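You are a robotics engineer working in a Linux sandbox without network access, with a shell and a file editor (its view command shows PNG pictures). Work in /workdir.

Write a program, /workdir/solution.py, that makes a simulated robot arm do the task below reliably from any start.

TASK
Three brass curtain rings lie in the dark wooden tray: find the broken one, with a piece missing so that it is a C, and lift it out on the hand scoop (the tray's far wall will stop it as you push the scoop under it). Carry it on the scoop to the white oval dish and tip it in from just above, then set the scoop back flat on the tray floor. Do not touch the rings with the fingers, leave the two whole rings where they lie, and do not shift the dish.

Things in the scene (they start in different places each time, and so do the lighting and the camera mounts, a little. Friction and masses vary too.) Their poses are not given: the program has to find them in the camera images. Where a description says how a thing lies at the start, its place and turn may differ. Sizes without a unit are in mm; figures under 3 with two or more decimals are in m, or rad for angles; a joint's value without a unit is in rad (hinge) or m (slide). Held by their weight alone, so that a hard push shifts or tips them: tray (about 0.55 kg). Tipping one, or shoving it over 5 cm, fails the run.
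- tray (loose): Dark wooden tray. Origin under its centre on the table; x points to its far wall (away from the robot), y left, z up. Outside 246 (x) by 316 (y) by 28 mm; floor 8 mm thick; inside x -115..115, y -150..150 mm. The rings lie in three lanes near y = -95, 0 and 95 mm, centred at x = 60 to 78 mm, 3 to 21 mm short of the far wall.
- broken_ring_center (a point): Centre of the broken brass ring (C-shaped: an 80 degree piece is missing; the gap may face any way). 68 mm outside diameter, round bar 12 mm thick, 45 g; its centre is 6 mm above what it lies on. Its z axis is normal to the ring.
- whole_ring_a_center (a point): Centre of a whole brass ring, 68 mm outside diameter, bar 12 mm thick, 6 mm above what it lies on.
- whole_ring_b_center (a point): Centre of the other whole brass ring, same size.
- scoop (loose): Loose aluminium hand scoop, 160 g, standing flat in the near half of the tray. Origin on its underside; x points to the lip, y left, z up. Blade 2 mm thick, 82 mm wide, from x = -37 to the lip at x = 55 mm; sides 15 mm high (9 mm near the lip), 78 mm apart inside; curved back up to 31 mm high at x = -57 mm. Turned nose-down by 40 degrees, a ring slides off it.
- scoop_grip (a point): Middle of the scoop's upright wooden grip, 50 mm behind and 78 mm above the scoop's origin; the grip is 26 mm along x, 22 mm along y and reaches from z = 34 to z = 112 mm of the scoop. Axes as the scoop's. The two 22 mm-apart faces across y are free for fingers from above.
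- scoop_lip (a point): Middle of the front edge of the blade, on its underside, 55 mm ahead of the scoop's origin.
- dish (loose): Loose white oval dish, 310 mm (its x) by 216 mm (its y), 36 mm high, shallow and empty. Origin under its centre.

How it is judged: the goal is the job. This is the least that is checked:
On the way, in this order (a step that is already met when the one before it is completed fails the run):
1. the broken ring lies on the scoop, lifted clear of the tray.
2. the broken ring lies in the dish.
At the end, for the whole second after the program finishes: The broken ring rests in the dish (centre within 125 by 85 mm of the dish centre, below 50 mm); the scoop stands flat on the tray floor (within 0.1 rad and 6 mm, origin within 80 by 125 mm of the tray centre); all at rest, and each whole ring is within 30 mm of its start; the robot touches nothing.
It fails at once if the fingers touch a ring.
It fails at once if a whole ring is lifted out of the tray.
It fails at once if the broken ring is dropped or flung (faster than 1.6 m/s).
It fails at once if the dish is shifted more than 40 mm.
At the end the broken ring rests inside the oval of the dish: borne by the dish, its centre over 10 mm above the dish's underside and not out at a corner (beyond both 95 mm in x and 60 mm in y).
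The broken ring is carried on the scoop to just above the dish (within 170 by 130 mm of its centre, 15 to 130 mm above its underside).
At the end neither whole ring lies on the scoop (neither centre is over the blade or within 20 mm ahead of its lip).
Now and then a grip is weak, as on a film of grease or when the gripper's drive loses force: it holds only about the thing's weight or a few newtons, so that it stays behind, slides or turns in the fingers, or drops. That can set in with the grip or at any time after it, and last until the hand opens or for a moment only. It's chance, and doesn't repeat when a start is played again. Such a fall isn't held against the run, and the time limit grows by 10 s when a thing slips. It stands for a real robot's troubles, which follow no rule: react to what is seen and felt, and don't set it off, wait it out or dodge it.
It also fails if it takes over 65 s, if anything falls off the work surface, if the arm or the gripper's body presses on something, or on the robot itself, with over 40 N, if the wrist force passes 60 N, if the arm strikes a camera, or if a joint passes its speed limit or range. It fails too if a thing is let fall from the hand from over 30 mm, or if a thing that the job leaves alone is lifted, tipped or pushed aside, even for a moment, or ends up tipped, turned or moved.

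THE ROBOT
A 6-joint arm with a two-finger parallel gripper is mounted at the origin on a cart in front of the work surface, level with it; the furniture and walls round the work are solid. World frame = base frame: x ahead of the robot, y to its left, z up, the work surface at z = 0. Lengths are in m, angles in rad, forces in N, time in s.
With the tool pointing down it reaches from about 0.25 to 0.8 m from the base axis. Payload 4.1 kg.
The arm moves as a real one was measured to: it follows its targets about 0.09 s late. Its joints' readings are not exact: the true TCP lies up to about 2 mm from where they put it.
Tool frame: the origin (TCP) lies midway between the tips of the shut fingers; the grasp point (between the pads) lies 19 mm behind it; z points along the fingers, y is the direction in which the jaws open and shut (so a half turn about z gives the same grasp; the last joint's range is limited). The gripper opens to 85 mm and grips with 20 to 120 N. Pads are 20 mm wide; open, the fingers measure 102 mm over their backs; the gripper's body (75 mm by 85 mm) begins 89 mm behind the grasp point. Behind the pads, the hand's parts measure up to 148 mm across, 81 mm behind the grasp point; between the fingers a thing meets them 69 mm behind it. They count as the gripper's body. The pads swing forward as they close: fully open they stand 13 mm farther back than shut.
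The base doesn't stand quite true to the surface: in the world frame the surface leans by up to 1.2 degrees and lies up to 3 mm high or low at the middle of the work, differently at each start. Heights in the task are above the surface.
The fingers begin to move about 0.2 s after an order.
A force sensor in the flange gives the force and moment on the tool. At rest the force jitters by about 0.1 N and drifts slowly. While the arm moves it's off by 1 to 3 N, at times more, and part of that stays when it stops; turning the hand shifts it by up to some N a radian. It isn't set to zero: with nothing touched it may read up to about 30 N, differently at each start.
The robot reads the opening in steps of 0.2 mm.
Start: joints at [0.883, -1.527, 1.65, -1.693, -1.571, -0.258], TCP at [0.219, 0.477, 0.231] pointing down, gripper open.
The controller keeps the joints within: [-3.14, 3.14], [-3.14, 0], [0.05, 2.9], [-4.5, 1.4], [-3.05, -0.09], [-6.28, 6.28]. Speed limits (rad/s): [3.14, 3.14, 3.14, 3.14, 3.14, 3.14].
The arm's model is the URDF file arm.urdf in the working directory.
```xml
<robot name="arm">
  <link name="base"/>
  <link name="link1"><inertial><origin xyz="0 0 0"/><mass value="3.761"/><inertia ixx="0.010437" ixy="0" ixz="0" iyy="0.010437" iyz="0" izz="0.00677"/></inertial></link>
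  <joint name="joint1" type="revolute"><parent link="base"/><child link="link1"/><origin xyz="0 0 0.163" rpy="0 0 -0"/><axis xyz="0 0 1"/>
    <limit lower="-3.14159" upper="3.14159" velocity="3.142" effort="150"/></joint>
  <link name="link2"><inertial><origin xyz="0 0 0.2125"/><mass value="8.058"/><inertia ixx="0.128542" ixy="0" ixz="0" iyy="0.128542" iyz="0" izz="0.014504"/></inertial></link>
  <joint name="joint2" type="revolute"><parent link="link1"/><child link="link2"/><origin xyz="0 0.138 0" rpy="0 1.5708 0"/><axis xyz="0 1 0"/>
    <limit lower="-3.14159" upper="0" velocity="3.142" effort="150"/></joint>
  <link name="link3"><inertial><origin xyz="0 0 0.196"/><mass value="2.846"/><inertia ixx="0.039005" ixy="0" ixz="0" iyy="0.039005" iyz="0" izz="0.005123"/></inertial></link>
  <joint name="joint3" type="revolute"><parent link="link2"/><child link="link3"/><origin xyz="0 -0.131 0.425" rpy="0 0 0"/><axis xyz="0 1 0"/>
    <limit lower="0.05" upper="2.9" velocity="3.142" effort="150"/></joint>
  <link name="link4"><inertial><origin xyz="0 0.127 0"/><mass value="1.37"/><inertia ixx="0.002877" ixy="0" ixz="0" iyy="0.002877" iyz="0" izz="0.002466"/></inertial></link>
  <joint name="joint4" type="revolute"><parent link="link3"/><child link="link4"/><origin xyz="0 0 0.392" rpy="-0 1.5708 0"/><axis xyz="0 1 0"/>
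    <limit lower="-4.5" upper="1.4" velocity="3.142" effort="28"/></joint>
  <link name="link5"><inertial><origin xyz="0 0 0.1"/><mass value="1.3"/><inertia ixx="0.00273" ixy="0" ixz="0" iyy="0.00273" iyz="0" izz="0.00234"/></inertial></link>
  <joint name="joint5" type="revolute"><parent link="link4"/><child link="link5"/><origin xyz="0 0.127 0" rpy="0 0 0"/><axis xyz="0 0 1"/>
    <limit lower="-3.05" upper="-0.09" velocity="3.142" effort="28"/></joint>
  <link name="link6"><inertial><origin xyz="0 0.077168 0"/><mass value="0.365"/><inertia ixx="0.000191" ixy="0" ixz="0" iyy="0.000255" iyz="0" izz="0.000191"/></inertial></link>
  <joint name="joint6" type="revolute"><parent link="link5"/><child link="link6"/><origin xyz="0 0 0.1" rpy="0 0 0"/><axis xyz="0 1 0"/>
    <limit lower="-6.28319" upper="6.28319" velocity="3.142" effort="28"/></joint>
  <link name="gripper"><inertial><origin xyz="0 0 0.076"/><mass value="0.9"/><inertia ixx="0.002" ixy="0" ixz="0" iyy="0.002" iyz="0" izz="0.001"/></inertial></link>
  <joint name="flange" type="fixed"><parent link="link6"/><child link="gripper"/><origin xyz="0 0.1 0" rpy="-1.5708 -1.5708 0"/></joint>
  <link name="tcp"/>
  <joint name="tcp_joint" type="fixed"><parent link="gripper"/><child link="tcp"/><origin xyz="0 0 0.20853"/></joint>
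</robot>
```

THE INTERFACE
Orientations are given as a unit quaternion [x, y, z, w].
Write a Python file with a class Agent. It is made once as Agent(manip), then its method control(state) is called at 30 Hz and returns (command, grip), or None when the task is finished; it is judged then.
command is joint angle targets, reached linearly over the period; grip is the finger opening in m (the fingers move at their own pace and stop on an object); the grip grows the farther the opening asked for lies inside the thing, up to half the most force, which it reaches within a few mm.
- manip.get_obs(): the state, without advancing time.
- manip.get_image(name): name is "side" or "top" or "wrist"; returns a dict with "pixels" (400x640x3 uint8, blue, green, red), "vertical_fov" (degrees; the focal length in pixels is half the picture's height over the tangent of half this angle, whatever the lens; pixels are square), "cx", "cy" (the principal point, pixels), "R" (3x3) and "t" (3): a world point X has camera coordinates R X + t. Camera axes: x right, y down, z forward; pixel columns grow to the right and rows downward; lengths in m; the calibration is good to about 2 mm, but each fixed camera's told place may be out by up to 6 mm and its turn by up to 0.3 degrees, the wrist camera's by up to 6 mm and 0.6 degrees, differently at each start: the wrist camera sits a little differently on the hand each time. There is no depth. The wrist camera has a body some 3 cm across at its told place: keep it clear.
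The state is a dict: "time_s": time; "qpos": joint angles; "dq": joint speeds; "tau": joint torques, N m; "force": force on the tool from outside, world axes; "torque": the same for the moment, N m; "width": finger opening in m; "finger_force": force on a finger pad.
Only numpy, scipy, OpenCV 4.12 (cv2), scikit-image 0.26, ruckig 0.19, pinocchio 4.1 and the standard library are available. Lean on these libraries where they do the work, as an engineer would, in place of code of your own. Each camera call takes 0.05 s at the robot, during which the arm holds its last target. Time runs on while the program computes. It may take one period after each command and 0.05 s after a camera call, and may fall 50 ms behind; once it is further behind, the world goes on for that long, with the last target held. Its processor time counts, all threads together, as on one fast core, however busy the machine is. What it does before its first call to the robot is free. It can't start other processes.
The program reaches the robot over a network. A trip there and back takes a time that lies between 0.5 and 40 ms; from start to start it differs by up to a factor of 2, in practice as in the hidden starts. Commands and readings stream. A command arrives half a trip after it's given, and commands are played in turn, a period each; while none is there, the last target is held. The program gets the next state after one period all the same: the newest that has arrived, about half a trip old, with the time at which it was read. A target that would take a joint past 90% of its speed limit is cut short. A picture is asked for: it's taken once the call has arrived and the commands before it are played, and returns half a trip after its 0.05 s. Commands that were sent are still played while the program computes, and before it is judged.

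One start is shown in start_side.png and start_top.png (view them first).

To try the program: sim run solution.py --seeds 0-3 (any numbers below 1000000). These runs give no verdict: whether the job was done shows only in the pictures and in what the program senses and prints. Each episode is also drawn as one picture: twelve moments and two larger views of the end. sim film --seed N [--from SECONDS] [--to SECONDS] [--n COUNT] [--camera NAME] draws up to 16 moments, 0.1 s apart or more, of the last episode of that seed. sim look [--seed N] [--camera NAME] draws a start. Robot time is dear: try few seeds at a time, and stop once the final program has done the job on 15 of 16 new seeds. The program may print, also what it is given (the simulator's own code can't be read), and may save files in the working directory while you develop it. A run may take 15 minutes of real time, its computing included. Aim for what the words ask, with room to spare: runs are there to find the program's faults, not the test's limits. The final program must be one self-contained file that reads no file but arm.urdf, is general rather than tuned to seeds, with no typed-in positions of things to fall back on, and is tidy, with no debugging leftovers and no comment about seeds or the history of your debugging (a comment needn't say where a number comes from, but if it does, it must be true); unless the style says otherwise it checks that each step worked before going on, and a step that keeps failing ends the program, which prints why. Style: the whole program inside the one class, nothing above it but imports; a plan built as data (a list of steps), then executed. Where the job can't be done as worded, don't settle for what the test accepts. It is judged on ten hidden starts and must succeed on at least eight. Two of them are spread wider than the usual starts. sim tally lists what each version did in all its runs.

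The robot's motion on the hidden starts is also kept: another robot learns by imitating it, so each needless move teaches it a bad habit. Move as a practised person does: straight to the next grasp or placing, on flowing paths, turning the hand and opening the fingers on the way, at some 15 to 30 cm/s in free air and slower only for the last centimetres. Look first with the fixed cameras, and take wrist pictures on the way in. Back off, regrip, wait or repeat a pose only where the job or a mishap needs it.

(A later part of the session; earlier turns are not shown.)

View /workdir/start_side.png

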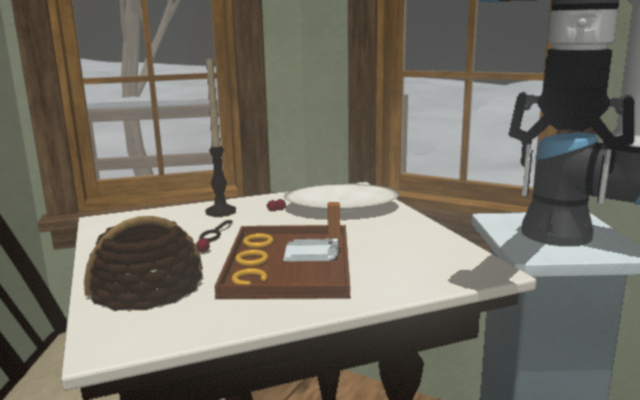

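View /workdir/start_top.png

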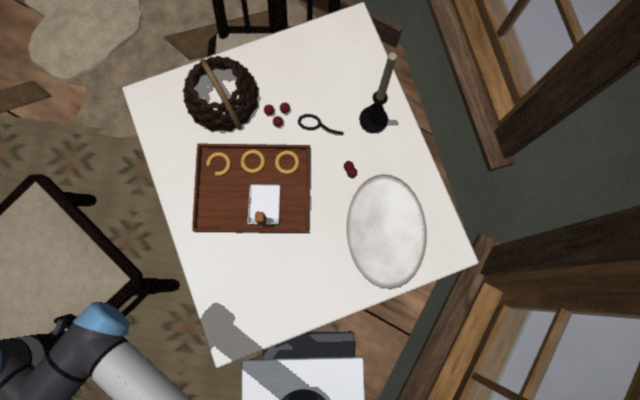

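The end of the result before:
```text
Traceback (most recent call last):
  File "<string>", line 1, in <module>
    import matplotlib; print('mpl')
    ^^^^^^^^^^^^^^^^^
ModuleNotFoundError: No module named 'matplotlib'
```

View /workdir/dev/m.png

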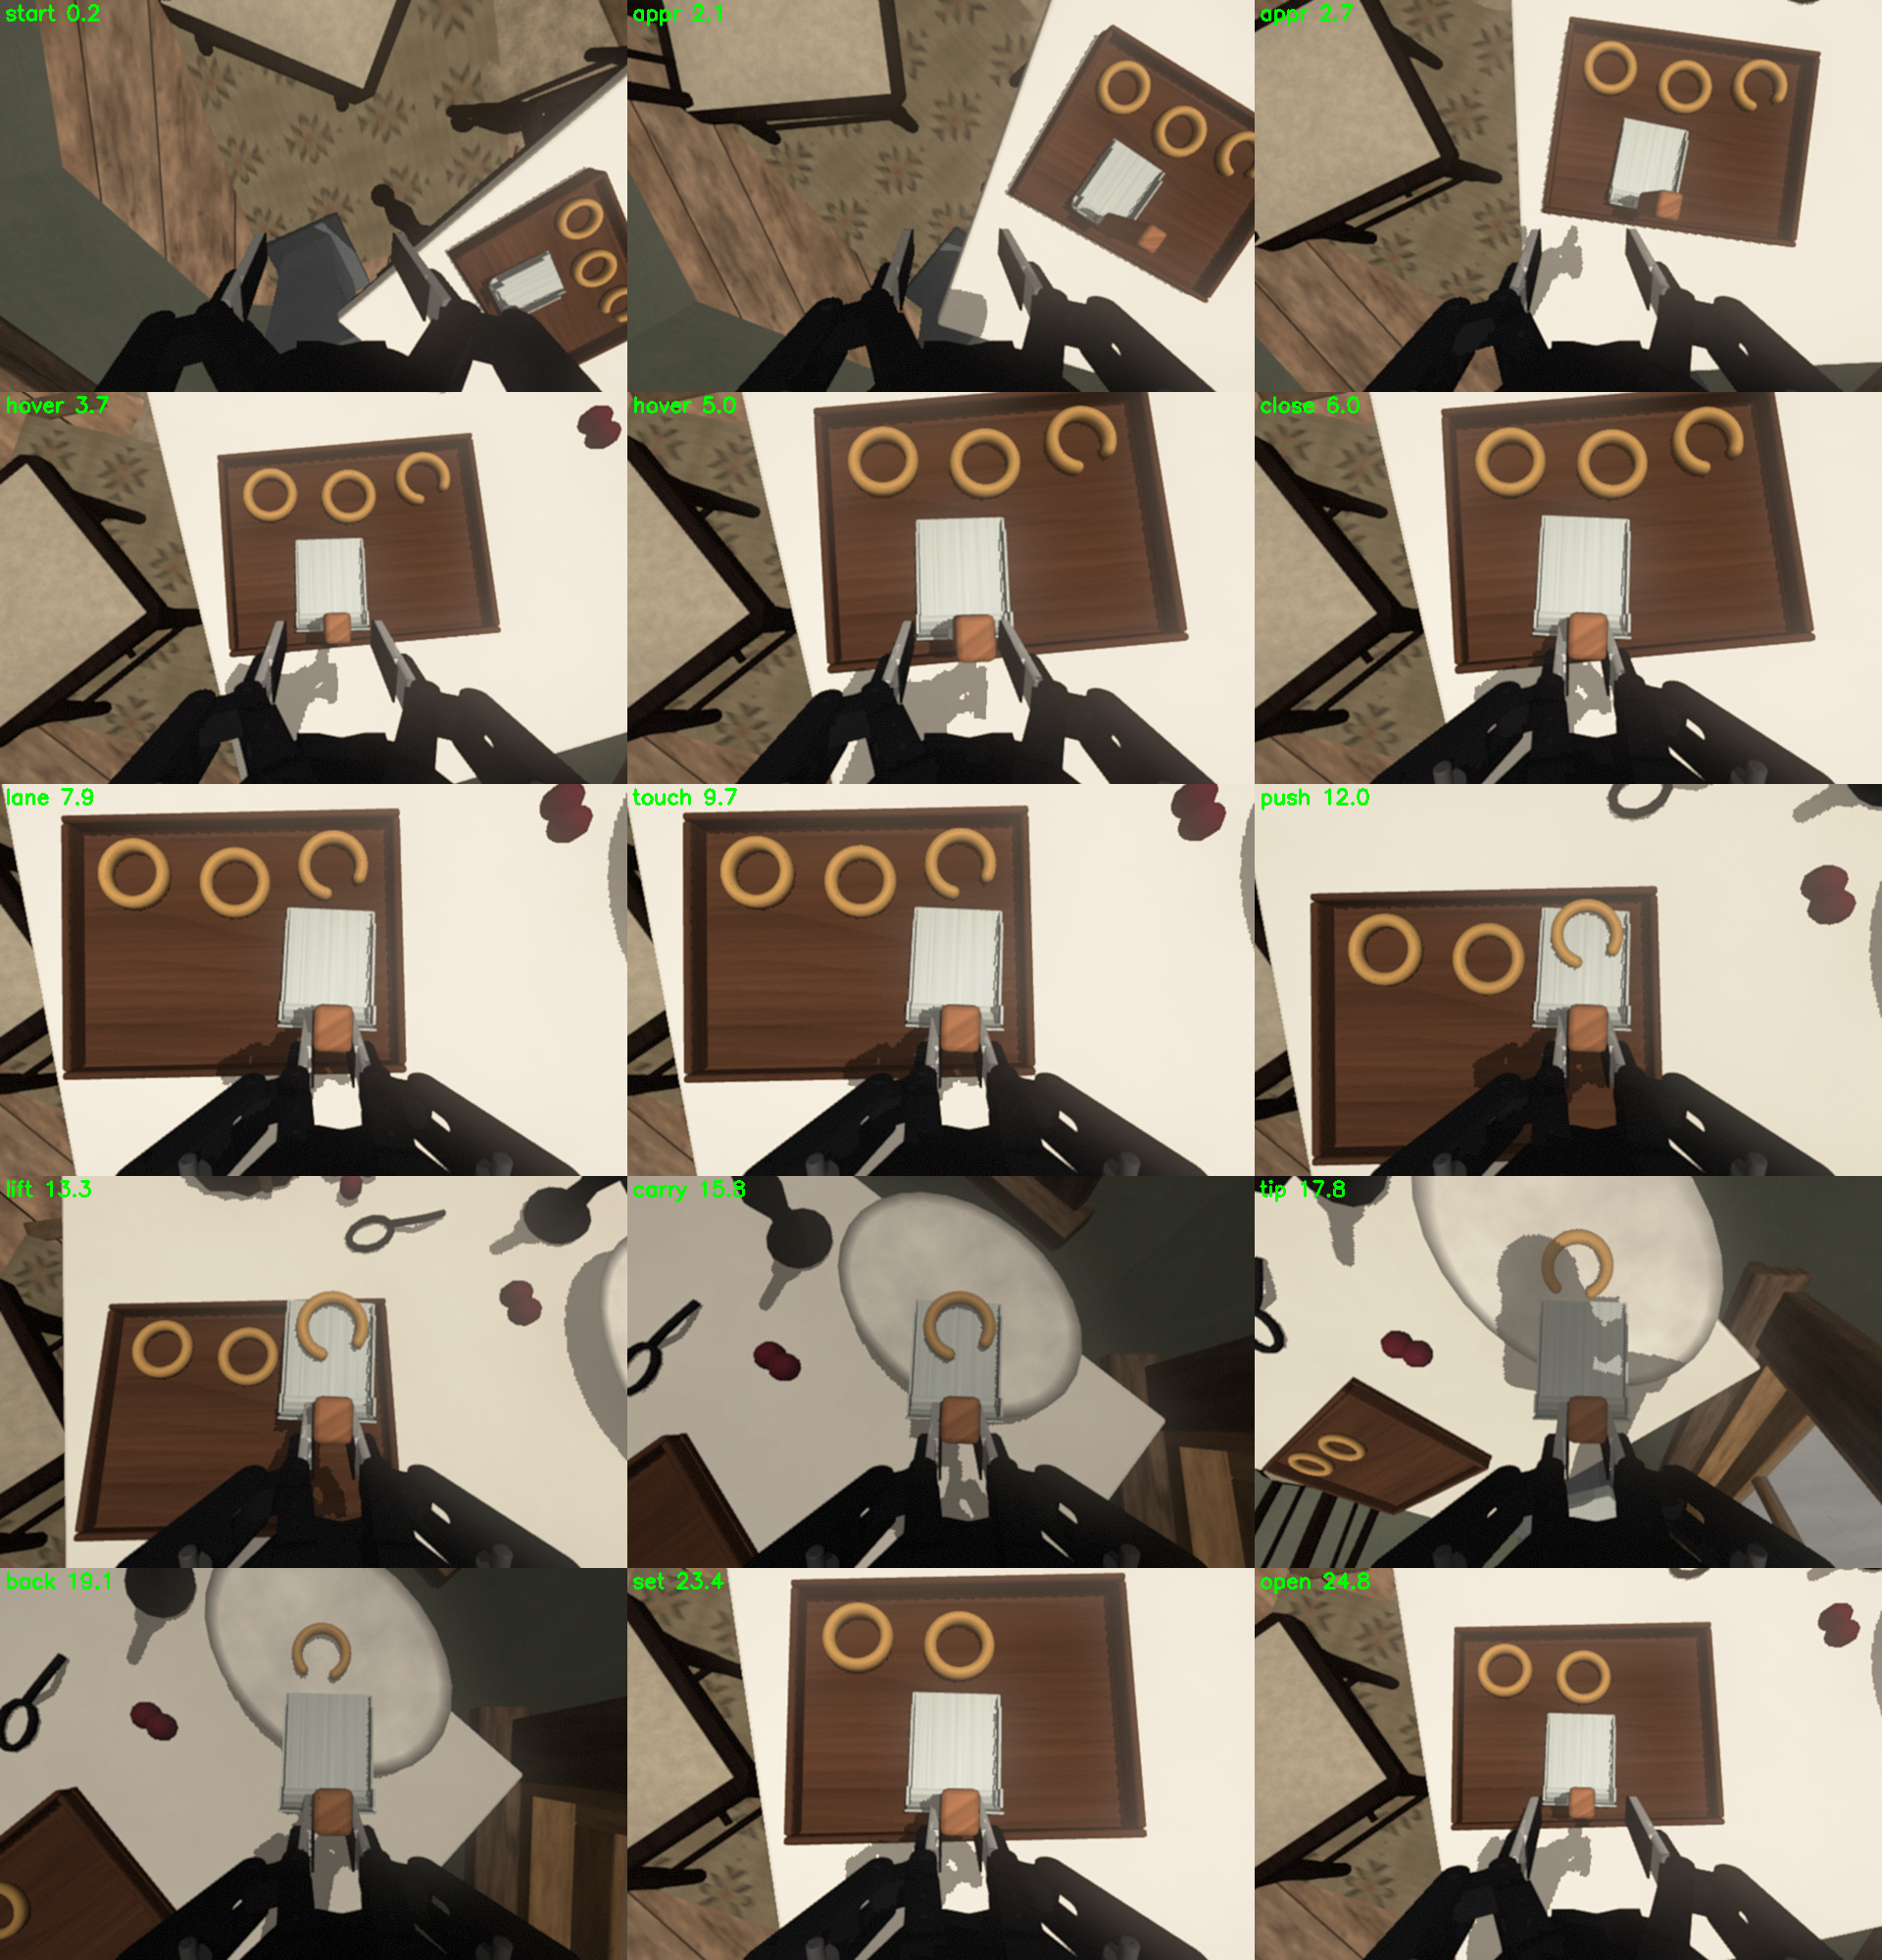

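```bash
cd /workdir; cat > dev/plot.py <<'E'
import sys,pickle,cv2,numpy as np,pinocchio as pin
W=1800;rows=[]
def panel(t,Y,name,tags,h=170,lim=None):
    im=np.full((h,W,3),255,'u1');lo,hi=lim or (Y.min()-1e-6,Y.max()+1e-6)
    X=(t-t[0])/(t[-1]-t[0])*(W-1)
    cv2.line(im,(0,int((hi)/(hi-lo)*h)),(W,int(hi/(hi-lo)*h)),(200,200,200))
    for i in range(1,len(t)):
        if tags[i]!=tags[i-1]:cv2.line(im,(int(X[i]),0),(int(X[i]),h),(180,180,180));cv2.putText(im,'%s %.1f'%(tags[i][:7],t[i]),(int(X[i]),h-4),0,.4,(0,0,0))
    for y,c in zip(Y.T,[(0,0,255),(0,160,0),(255,0,0)]):cv2.polylines(im,[np.c_[X,(hi-y)/(hi-lo)*(h-1)].astype('i4')],False,c,1,cv2.LINE_AA)
    cv2.putText(im,'%s %.3f..%.3f'%(name,lo,hi),(5,14),0,.5,(0,0,0));cv2.line(im,(0,h-1),(W,h-1),(0,0,0));return im
for f in sys.argv[1:]:
    log=pickle.load(open(f,'rb'))[0];g=lambda k:np.array([l[k] for l in log]);t=g('time_s');tags=g('tag')
    F=g('force');M=g('torque');yaw=g('act')[:,3]
    loc=lambda V:np.c_[V[:,0]*np.cos(yaw)+V[:,1]*np.sin(yaw),V[:,1]*np.cos(yaw)-V[:,0]*np.sin(yaw),V[:,2]]
    sp=np.linalg.norm(np.gradient(g('act')[:,:3],axis=0),axis=1)/np.maximum(np.gradient(t),.01)
    rows+=[panel(t,loc(F-F[0]),'F',tags),panel(t,loc(M-M[0]),'M',tags),panel(t,np.c_[g('finger_force'),g('width')*1000,sp*200],'ff,w,v*200',tags,110)]
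cv2.imwrite('dev/m.png',np.vstack(rows))
E
python dev/plot.py dev/e_*.pkl; python - <<'E'
import pickle,numpy as np,glob
np.set_printoptions(precision=2,suppress=True,linewidth=200)
log=pickle.load(open('dev/e_0.490.pkl','rb'))[0]
f0=None
for l in log:
    if l['tag'] in('touch','push','close'):
        if f0 is None:f0=l['force'];m0=l['torque']
        print(l['tag'],'%.2f'%l['time_s'],'%.2f %.2f'%(l['cmd'][2]*1e3,l['act'][2]*1e3),'x %.1f'%(l['act'][0]*1e3),l['force']-f0,(l['torque']-m0)*10,'%.1f %.1f'%(l['width']*1e3,l['finger_force']))
E
```

View /workdir/dev/m.png

```text
close 4.94 8.00 7.97 x 496.8 [0. 0. 0.] [0. 0. 0.] 60.1 0.0
close 5.03 8.00 7.99 x 496.8 [-0.49 -0.24  0.  ] [ 0.01  0.24 -0.09] 60.1 0.0
close 5.06 8.00 7.99 x 496.8 [-0.28 -0.16  0.36] [ 0.05  0.19 -0.12] 60.1 0.0
close 5.09 8.00 7.99 x 496.8 [-0.52 -0.33  0.14] [0.12 0.1  0.03] 60.1 0.0
close 5.12 8.00 7.99 x 496.8 [-0.38 -0.3   0.18] [ 0.08  0.1  -0.06] 60.1 0.0
close 5.16 8.00 7.99 x 496.8 [-0.33 -0.35 -0.14] [ 0.11  0.05 -0.18] 60.1 0.0
close 5.19 8.00 8.00 x 496.8 [-0.53 -0.28  0.25] [ 0.03 -0.01 -0.18] 60.1 0.0
close 5.22 8.00 8.00 x 496.8 [-0.4  -0.32 -0.04] [-0.03 -0.09 -0.04] 56.4 0.0
close 5.26 8.00 8.00 x 496.8 [-0.48 -0.1   0.15] [-0.03 -0.01 -0.11] 51.6 0.0
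close 5.29 8.00 8.00 x 496.8 [-0.63 -0.15  0.01] [ 0.08  0.09 -0.02] 46.7 0.0
close 5.33 8.00 8.00 x 496.8 [-0.44 -0.36  0.17] [ 0.   -0.02 -0.23] 41.6 0.0
close 5.36 8.00 8.01 x 496.8 [-0.45 -0.9   0.05] [-1.1   0.04 -0.48] 36.5 0.1
close 5.39 8.00 8.02 x 496.8 [-0.48 -0.76  0.19] [-1.07 -0.12 -0.42] 31.7 0.1
close 5.42 8.00 8.02 x 496.8 [-0.4  -0.89  0.2 ] [-1.16 -0.16 -0.59] 26.6 0.1
close 5.46 8.00 8.04 x 496.8 [-2.11 -1.59  5.54] [-6.69 -4.38 -2.2 ] 21.7 15.3
close 5.49 8.00 8.43 x 497.2 [ 0.29 -0.43  2.09] [-1.49 -3.95 -0.38] 20.1 58.6
close 5.53 8.00 8.43 x 497.2 [ 0.06 -0.59  2.5 ] [-1.58 -4.32 -0.28] 20.1 58.6
close 5.56 8.00 8.42 x 497.2 [ 0.08 -0.47  2.5 ] [-1.6  -4.32 -0.13] 20.1 58.6
close 5.59 8.00 8.42 x 497.2 [ 0.04 -0.34  2.36] [-1.52 -4.51 -0.34] 20.1 58.6
close 5.62 8.00 8.43 x 497.2 [-0.   -0.37  2.43] [-1.52 -4.32 -0.25] 20.1 58.6
close 5.66 8.00 8.42 x 497.2 [-0.36 -0.32  2.67] [-1.54 -4.29 -0.28] 20.1 58.6
close 5.69 8.00 8.43 x 497.2 [-0.15 -0.59  2.52] [-1.45 -4.36 -0.35] 20.1 58.6
close 5.72 8.00 8.43 x 497.2 [-0.16 -0.42  2.56] [-1.52 -4.38 -0.26] 20.1 58.6
close 5.76 8.00 8.43 x 497.2 [-0.18 -0.26  2.3 ] [-1.54 -4.42 -0.19] 20.1 58.6
close 5.79 8.00 8.43 x 497.2 [-0.21 -0.54  2.27] [-1.57 -4.31 -0.2 ] 20.1 58.6
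close 5.83 8.00 8.43 x 497.2 [ 0.06 -0.77  2.67] [-1.55 -4.37 -0.15] 20.1 58.6
close 5.86 8.00 8.43 x 497.2 [-0.01 -0.42  2.22] [-1.57 -4.49 -0.32] 20.1 58.6
close 5.89 8.00 8.43 x 497.2 [-0.28 -0.33  2.3 ] [-1.44 -4.41 -0.25] 20.1 58.6
close 5.92 8.00 8.42 x 497.2 [-0.2  -0.4   2.28] [-1.54 -4.29 -0.2 ] 20.1 58.6
close 5.96 8.00 8.43 x 497.2 [-0.   -0.33  2.55] [-1.41 -4.42 -0.2 ] 20.1 58.6
touch 7.89 13.00 13.17 x 537.8 [ 0.39 -0.84 -1.67] [-0.54  0.6  -0.03] 20.1 58.5
touch 7.97 13.00 12.84 x 537.9 [ 0.58 -1.   -1.36] [-0.48  0.36 -0.19] 20.1 58.5
touch 8.01 13.00 12.81 x 537.9 [ 0.35 -0.9  -1.16] [-0.47  0.37 -0.26] 20.1 58.5
touch 8.04 13.00 12.83 x 537.9 [ 0.36 -1.3  -1.05] [-0.52  0.4  -0.11] 20.1 58.5
touch 8.07 13.00 12.82 x 537.9 [ 0.46 -0.95 -1.09] [-0.58  0.47 -0.08] 20.1 58.5
touch 8.11 13.00 12.83 x 537.9 [ 0.45 -1.07 -1.27] [-0.55  0.46 -0.08] 20.1 58.5
touch 8.14 12.80 12.82 x 537.9 [ 0.5  -0.91 -1.05] [-0.67  0.41 -0.12] 20.1 58.5
touch 8.18 12.60 12.82 x 537.9 [ 0.36 -0.73 -0.88] [-0.55  0.41 -0.12] 20.1 58.5
touch 8.21 12.40 12.79 x 537.9 [ 0.22 -0.76 -1.27] [-0.58  0.34 -0.11] 20.1 58.5
touch 8.24 12.20 12.68 x 537.9 [ 0.08 -0.77 -1.15] [-0.53  0.2  -0.11] 20.1 58.5
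touch 8.28 12.00 12.51 x 537.9 [-0.26 -0.93 -1.23] [-0.55  0.38 -0.13] 20.1 58.5
touch 8.31 11.80 12.32 x 537.9 [ 0.   -0.82 -0.89] [-0.41  0.54 -0.2 ] 20.1 58.5
touch 8.34 11.60 12.12 x 537.9 [ 0.59 -1.28 -1.16] [-0.47  0.53 -0.09] 20.1 58.5
touch 8.38 11.40 11.92 x 537.9 [-0.14 -1.02 -0.77] [-0.6   0.42 -0.19] 20.1 58.5
touch 8.41 11.20 11.72 x 537.9 [ 0.04 -0.62 -1.13] [-0.59  0.38  0.03] 20.1 58.5
touch 8.44 11.00 11.51 x 537.9 [-0.24 -0.59 -1.42] [-0.47  0.42 -0.15] 20.1 58.5
touch 8.47 10.80 11.31 x 537.9 [ 0.1  -0.74 -1.37] [-0.61  0.42 -0.1 ] 20.1 58.5
touch 8.51 10.60 11.12 x 537.9 [-0.05 -0.89 -0.98] [-0.61  0.35 -0.15] 20.1 58.5
touch 8.54 10.40 10.91 x 537.9 [-0.19 -0.52 -1.33] [-0.67  0.35 -0.12] 20.1 58.5
touch 8.57 10.20 10.71 x 537.9 [-0.12 -0.92 -1.33] [-0.49  0.45 -0.07] 20.1 58.5
touch 8.61 10.00 10.51 x 537.9 [-0.14 -0.36 -1.13] [-0.51  0.5  -0.04] 20.1 58.5
touch 8.64 9.80 10.31 x 537.9 [-0.39 -0.62 -1.07] [-0.65  0.44 -0.12] 20.1 58.5
touch 8.68 9.60 10.11 x 537.9 [-0.25 -0.75 -1.19] [-0.52  0.45 -0.05] 20.1 58.5
touch 8.71 9.40 9.91 x 537.9 [-0.15 -0.91 -1.23] [-0.5   0.4  -0.13] 20.1 58.5
touch 8.74 9.20 9.71 x 537.9 [ 0.03 -0.7  -1.25] [-0.6  0.3 -0.1] 20.1 58.5
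touch 8.78 9.00 9.52 x 537.9 [-0.11 -0.42 -1.57] [-0.65  0.4  -0.04] 20.1 58.5
touch 8.81 8.80 9.31 x 537.9 [ 0.05 -0.2  -1.07] [-0.52  0.39 -0.02] 20.1 58.5
touch 8.84 8.60 9.11 x 537.9 [-0.05 -0.67 -0.84] [-0.52  0.35 -0.07] 20.1 58.5
touch 8.88 8.40 8.91 x 537.9 [-0.28 -0.6  -0.84] [-0.56  0.32 -0.07] 20.1 58.5
touch 8.91 8.20 8.71 x 537.9 [-0.47 -0.74 -1.27] [-0.59  0.26 -0.06] 20.1 58.5
touch 8.94 8.00 8.51 x 537.9 [-0.47 -0.72 -1.15] [-0.55  0.29 -0.12] 20.1 58.5
touch 8.97 7.80 8.31 x 537.9 [-0.63 -0.36 -1.41] [-0.54  0.52  0.08] 20.1 58.5
touch 9.01 7.60 8.15 x 537.9 [-0.47 -0.52 -0.38] [-0.39 -0.92 -0.05] 20.1 58.7
touch 9.04 7.40 8.05 x 538.0 [-0.4  -0.59  0.28] [-0.47 -1.89 -0.01] 20.1 58.8
touch 9.07 7.20 7.94 x 538.1 [-0.61 -0.82  1.28] [-0.44 -2.82  0.03] 20.1 58.8
touch 9.11 7.20 7.85 x 538.2 [-0.6  -1.08  2.16] [-0.31 -3.51 -0.  ] 20.1 58.9
touch 9.14 7.20 7.75 x 538.3 [-0.62 -0.61  3.19] [-0.37 -4.6   0.14] 20.1 59.0
touch 9.18 7.20 7.69 x 538.4 [-0.6  -0.96  3.6 ] [-0.27 -5.08 -0.01] 20.1 59.0
touch 9.21 7.20 7.67 x 538.4 [-1.01 -0.85  3.9 ] [-0.06 -5.12  0.14] 20.1 59.1
touch 9.24 7.20 7.67 x 538.4 [-1.04 -0.53  3.75] [-0.06 -5.09  0.15] 20.1 59.1
touch 9.28 7.20 7.67 x 538.4 [-1.07 -0.59  3.79] [-0.05 -4.92  0.21] 20.1 59.1
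touch 9.31 7.20 7.67 x 538.4 [-0.88 -0.53  3.73] [-0.1  -5.06  0.25] 20.1 59.1
touch 9.34 7.20 7.67 x 538.4 [-1.08 -0.73  3.74] [ 0.03 -5.13  0.16] 20.1 59.1
touch 9.38 7.20 7.68 x 538.5 [-1.02 -1.15  3.9 ] [-0.04 -5.15  0.13] 20.1 59.1
touch 9.41 7.20 7.68 x 538.5 [-0.83 -0.49  4.11] [-0.05 -5.06  0.27] 20.1 59.1
touch 9.44 7.20 7.68 x 538.5 [-1.13 -0.62  3.69] [ 0.01 -5.05  0.19] 20.1 59.1
touch 9.47 7.20 7.68 x 538.5 [-0.84 -0.69  3.98] [-0.14 -5.12  0.15] 20.1 59.1
touch 9.51 7.20 7.68 x 538.5 [-0.97 -0.69  3.69] [ 0.05 -5.04  0.2 ] 20.1 59.1
touch 9.54 7.20 7.68 x 538.5 [-0.75 -0.55  3.57] [-0.05 -5.09  0.13] 20.1 59.1
touch 9.57 7.20 7.68 x 538.5 [-0.89 -0.69  3.88] [-0.11 -5.1   0.15] 20.1 59.1
push 9.61 7.20 7.67 x 538.4 [-0.93 -0.57  3.82] [-0.13 -5.11  0.23] 20.1 59.1
push 9.70 7.20 7.67 x 538.4 [-1.01 -0.6   3.8 ] [-0.07 -5.1   0.21] 20.1 59.1
push 9.73 7.20 7.68 x 538.4 [-0.98 -0.59  3.9 ] [-0.02 -4.99  0.25] 20.1 59.1
push 9.77 7.20 7.67 x 538.5 [-0.87 -0.7   4.02] [-0.03 -4.8   0.31] 20.1 59.1
push 9.80 7.20 7.68 x 538.5 [-1.23 -0.78  3.92] [-0.03 -5.09  0.3 ] 20.1 59.1
push 9.83 7.20 7.67 x 538.5 [-0.94 -0.7   3.72] [ 0.04 -5.11  0.13] 20.1 59.1
push 9.87 7.20 7.67 x 538.6 [-1.03 -0.98  3.47] [-0.25 -4.94  0.03] 20.1 59.0
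push 9.90 7.20 7.68 x 538.8 [-1.35 -0.84  3.44] [-0.49 -4.77  0.03] 20.1 58.9
push 9.93 7.20 7.67 x 539.0 [-1.04 -0.54  3.34] [-0.59 -4.8  -0.12] 20.1 59.0
push 9.97 7.20 7.66 x 539.3 [-1.35 -1.09  2.68] [-0.79 -4.77 -0.29] 20.1 59.0
push 10.00 7.20 7.63 x 539.7 [-1.01 -0.78  2.73] [-0.68 -4.55 -0.19] 20.1 59.0
push 10.03 7.20 7.61 x 540.2 [-0.87 -0.93  2.93] [-0.66 -4.43 -0.11] 20.1 58.9
push 10.07 7.20 7.61 x 540.8 [-0.65 -0.7   2.64] [-0.79 -4.33 -0.14] 20.1 58.9
push 10.10 7.20 7.61 x 541.5 [-0.74 -0.77  2.59] [-0.71 -4.13 -0.19] 20.1 58.9
push 10.13 7.20 7.61 x 542.4 [-0.7  -0.98  3.04] [-0.84 -4.26 -0.07] 20.1 58.9
push 10.17 7.20 7.61 x 543.3 [-0.72 -0.66  3.33] [-0.77 -3.98 -0.1 ] 20.1 58.9
push 10.20 7.20 7.60 x 544.4 [-0.25 -0.69  2.7 ] [-0.73 -3.91 -0.18] 20.1 58.9
push 10.23 7.20 7.59 x 545.6 [-0.98 -1.    2.61] [-0.77 -3.75 -0.03] 20.1 58.9
push 10.27 7.20 7.58 x 546.9 [-0.53 -1.17  2.38] [-0.79 -3.64 -0.11] 20.1 58.8
push 10.30 7.20 7.57 x 548.3 [-0.19 -0.99  1.85] [-0.71 -3.56 -0.03] 20.1 58.8
push 10.33 7.20 7.55 x 549.8 [-0.68 -0.9   1.76] [-0.8  -3.44 -0.1 ] 20.1 58.9
push 10.37 7.20 7.54 x 551.4 [-0.89 -0.97  2.34] [-0.74 -2.75  0.01] 20.1 58.8
push 10.40 7.20 7.53 x 553.1 [-0.58 -0.73  1.64] [-0.69 -3.13 -0.24] 20.1 58.8
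push 10.43 7.20 7.51 x 554.9 [-0.94 -0.45  2.64] [-0.82 -2.73  0.08] 20.1 58.8
push 10.47 7.20 7.49 x 556.8 [-0.63 -0.48  1.68] [-0.78 -2.59  0.02] 20.1 58.9
push 10.50 7.20 7.48 x 558.7 [-0.24 -0.34  1.42] [-0.84 -2.7   0.1 ] 20.1 58.9
push 10.53 7.20 7.47 x 560.8 [-1.07 -0.65  0.61] [-0.68 -2.41 -0.01] 20.1 58.8
push 10.57 7.20 7.45 x 562.9 [-0.92 -0.6   0.43] [-0.84 -2.18 -0.2 ] 20.1 58.8
push 10.60 7.20 7.43 x 565.0 [ 0.39 -0.59  0.49] [-0.82 -2.1  -0.07] 20.1 58.8
push 10.63 7.20 7.41 x 567.2 [-0.73 -0.76  0.43] [-0.68 -2.16 -0.23] 20.1 58.8
push 10.67 7.20 7.39 x 569.4 [-1.04 -0.57  0.92] [-0.82 -1.99 -0.1 ] 20.1 58.8
push 10.70 7.20 7.37 x 571.7 [-0.74 -0.77  0.82] [-0.8  -1.75 -0.1 ] 20.1 58.7
push 10.73 7.20 7.36 x 573.9 [-0.54 -0.9   0.41] [-0.74 -1.68 -0.14] 20.1 58.7
push 10.77 7.20 7.34 x 576.2 [-1.09 -0.56  0.11] [-0.66 -1.52 -0.15] 20.1 58.7
push 10.80 7.20 7.31 x 578.5 [-0.8  -0.28  0.17] [-0.75 -1.43 -0.21] 20.1 58.7
push 10.83 7.20 7.30 x 580.7 [-0.79  0.17  0.11] [-0.76 -1.25  0.03] 20.1 58.7
push 10.87 7.20 7.27 x 582.9 [-1.   -0.46  0.17] [-0.76 -1.14 -0.13] 20.1 58.7
push 10.90 7.20 7.26 x 585.1 [-0.3  -0.51  0.29] [-0.84 -1.06 -0.17] 20.1 58.7
push 10.93 7.20 7.24 x 587.3 [-0.56 -0.77 -0.11] [-0.8  -0.65 -0.12] 20.1 58.6
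push 10.97 7.20 7.21 x 589.3 [-0.45 -0.19  0.53] [-0.76 -0.56 -0.05] 20.1 58.6
push 11.00 7.20 7.19 x 591.4 [-0.31 -1.26 -0.41] [-0.91 -0.36 -0.12] 20.1 58.6
push 11.03 7.20 7.18 x 593.3 [-0.61 -0.52 -0.06] [-0.89 -0.16 -0.04] 20.1 58.6
push 11.07 7.20 7.16 x 595.2 [-0.82 -0.57 -0.27] [-0.72 -0.11 -0.1 ] 20.1 58.6
push 11.10 7.20 7.15 x 597.0 [-0.81 -0.72 -0.89] [-0.99 -0.   -0.2 ] 20.1 58.6
push 11.13 7.20 7.14 x 598.7 [-0.45 -0.67 -1.03] [-0.81  0.07 -0.12] 20.1 58.6
push 11.17 7.20 7.12 x 600.2 [-0.09 -1.15 -0.33] [-0.84 -0.08 -0.13] 20.1 58.6
push 11.20 7.20 7.11 x 601.7 [-0.61 -0.89 -0.49] [-0.88  0.11 -0.23] 20.1 58.6
push 11.23 7.20 7.09 x 603.1 [-0.74 -0.99 -0.8 ] [-0.74  0.31 -0.19] 20.1 58.5
push 11.27 7.20 7.08 x 604.4 [-0.24 -0.82 -1.4 ] [-0.85  0.37 -0.03] 20.1 58.6
push 11.30 7.20 7.07 x 605.5 [-0.39 -0.64 -1.35] [-0.87  0.46 -0.22] 20.1 58.5
push 11.33 7.20 7.06 x 606.6 [-0.26 -0.13 -0.83] [-0.79  0.24 -0.04] 20.1 58.6
push 11.37 7.20 7.05 x 607.5 [ 0.4  -0.42 -0.77] [-0.81  0.46 -0.21] 20.1 58.5
push 11.40 7.20 7.06 x 608.3 [ 0.1 -0.7 -1.1] [-0.74  0.41 -0.18] 20.1 58.5
push 11.43 7.20 7.11 x 609.0 [-0.69 -0.93 -1.37] [-0.69  0.47 -0.22] 20.1 58.5
push 11.47 7.20 7.09 x 609.6 [ 0.34 -0.93 -1.07] [-0.84  0.26 -0.12] 20.1 58.6
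push 11.50 7.20 7.08 x 610.1 [-0.07 -0.92 -0.95] [-0.87  0.24 -0.2 ] 20.1 58.6
push 11.53 7.20 7.07 x 610.5 [ 0.09 -1.27 -0.9 ] [-0.83  0.25 -0.21] 20.1 58.6
push 11.57 7.20 7.07 x 610.8 [-0.14 -0.81 -1.45] [-0.89  0.38 -0.07] 20.1 58.6
push 11.60 7.20 7.06 x 611.0 [-0.31 -0.46 -1.05] [-0.8   0.36 -0.17] 20.1 58.6
push 11.63 7.20 7.06 x 611.1 [-0.35 -0.68 -1.04] [-0.75  0.42 -0.05] 20.1 58.6
push 11.67 7.20 7.07 x 611.2 [-0.3  -1.14 -1.46] [-0.9   0.48 -0.31] 20.1 58.6
push 11.70 7.20 7.06 x 611.3 [-0.42 -1.09 -1.21] [-0.79  0.59 -0.21] 20.1 58.6
push 11.73 7.20 7.06 x 611.3 [-0.32 -0.88 -1.53] [-0.82  0.47 -0.22] 20.1 58.5
push 11.77 7.20 7.06 x 611.3 [-0.26 -0.88 -1.2 ] [-0.71  0.63 -0.19] 20.1 58.5
push 11.80 7.20 7.06 x 611.3 [-0.45 -1.02 -1.36] [-0.65  0.63 -0.06] 20.1 58.6
push 11.83 7.20 7.07 x 611.3 [-0.43 -0.82 -1.36] [-0.61  0.63 -0.08] 20.1 58.5
push 11.87 7.20 7.07 x 611.3 [-0.37 -0.76 -1.46] [-0.53  0.58  0.01] 20.1 58.5
push 11.90 7.20 7.06 x 611.3 [-0.42 -0.62 -1.32] [-0.53  0.56  0.05] 20.1 58.5
push 11.93 7.20 7.07 x 611.3 [-0.28 -0.9  -1.34] [-0.61  0.61  0.09] 20.1 58.6
```

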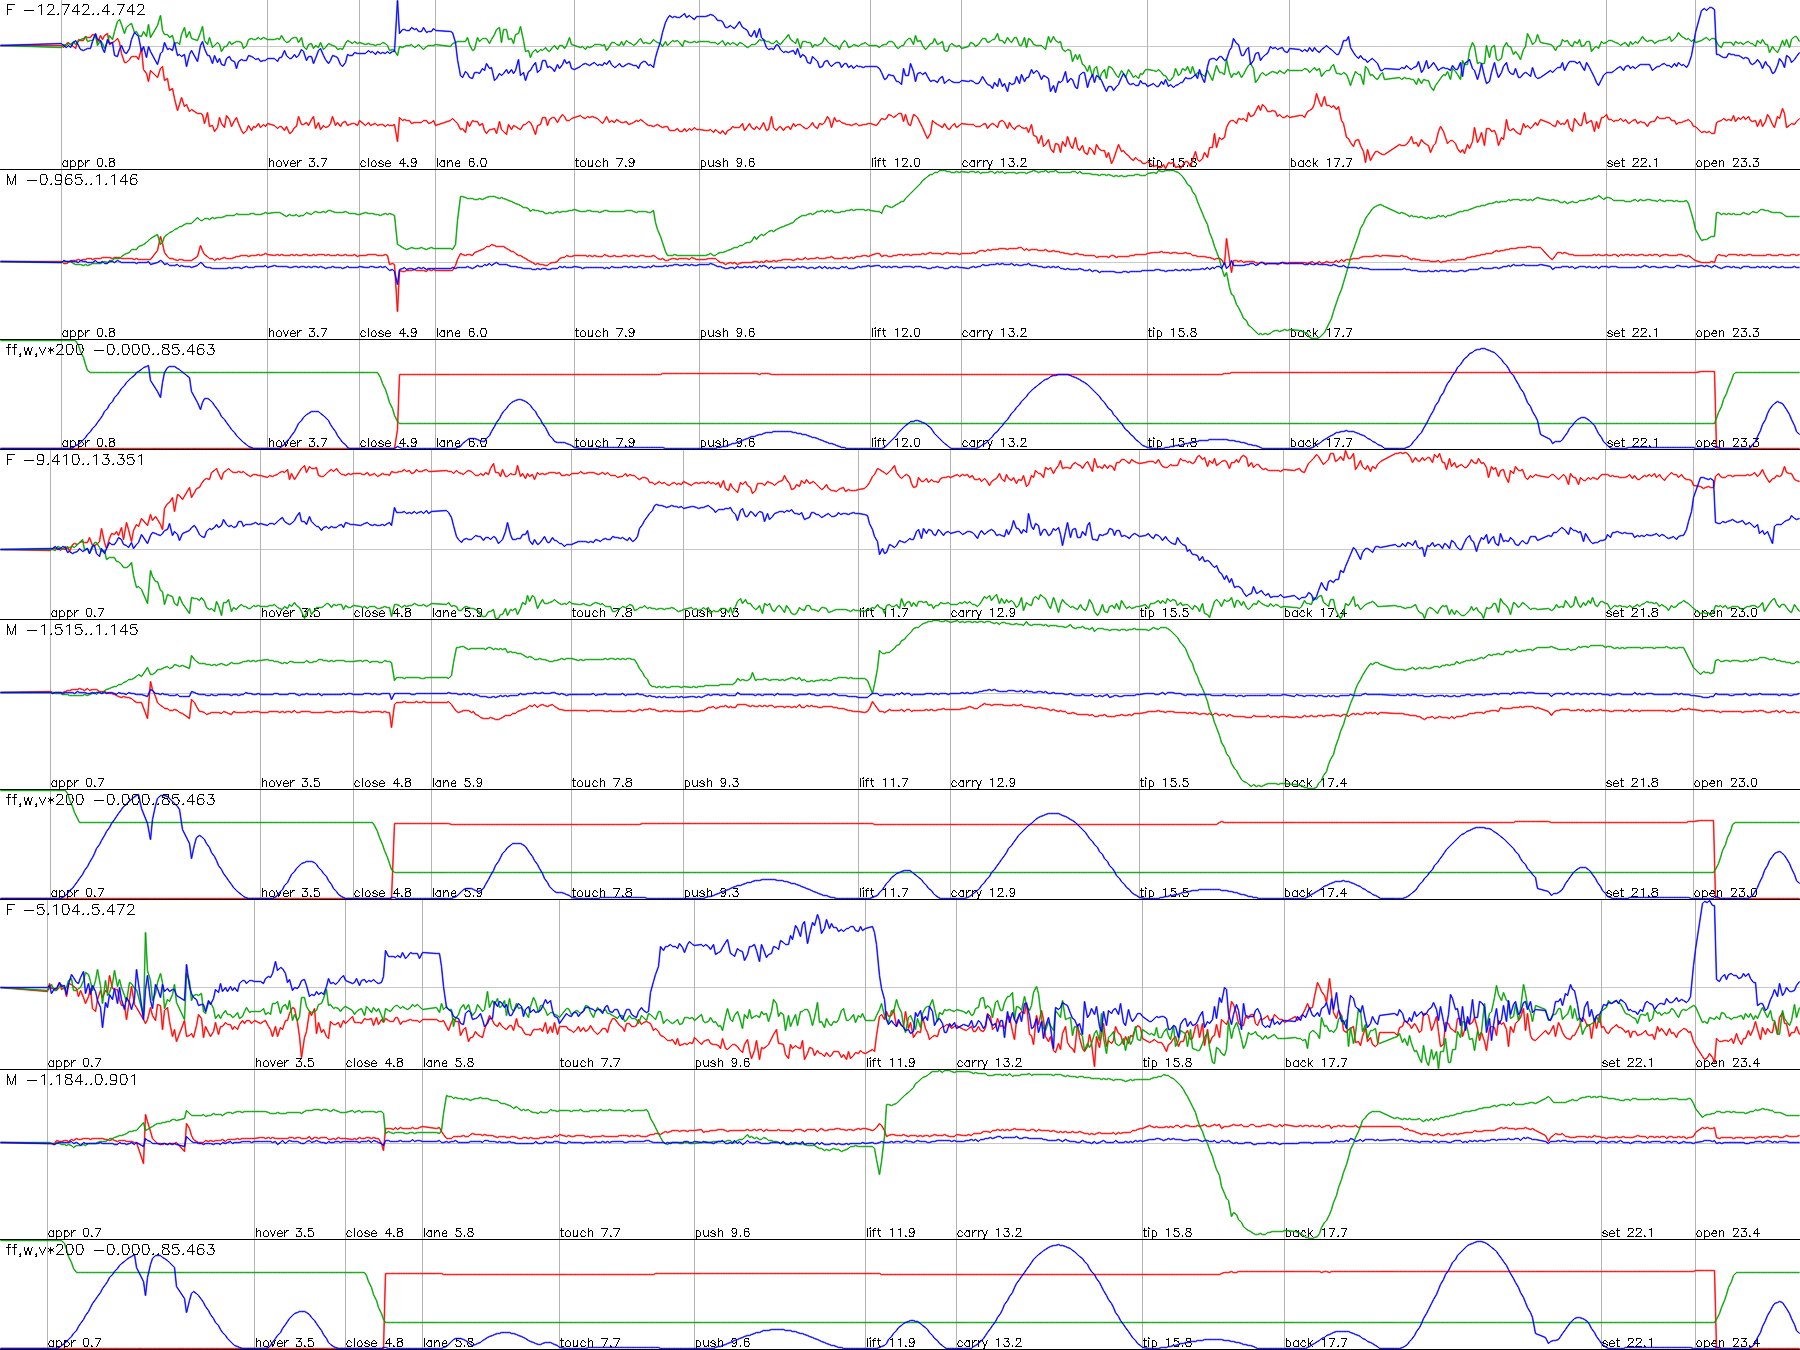

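```bash
cd /workdir; python - <<'E'
import pickle,cv2,numpy as np,glob
rows=[]
for f in sorted(glob.glob('dev/e_*.pkl')):
    log,pics=pickle.load(open(f,'rb'))
    w=[p for p in pics if p['name']=='wrist']
    r=[cv2.resize(w[i]['pixels'][90:290,260:410],None,fx=2.5,fy=2.5,interpolation=cv2.INTER_CUBIC) for i in (3,5,9,11,12)]
    rows.append(np.hstack(r))
cv2.imwrite('dev/m.png',np.vstack(rows))
E
```

View /workdir/dev/m.png

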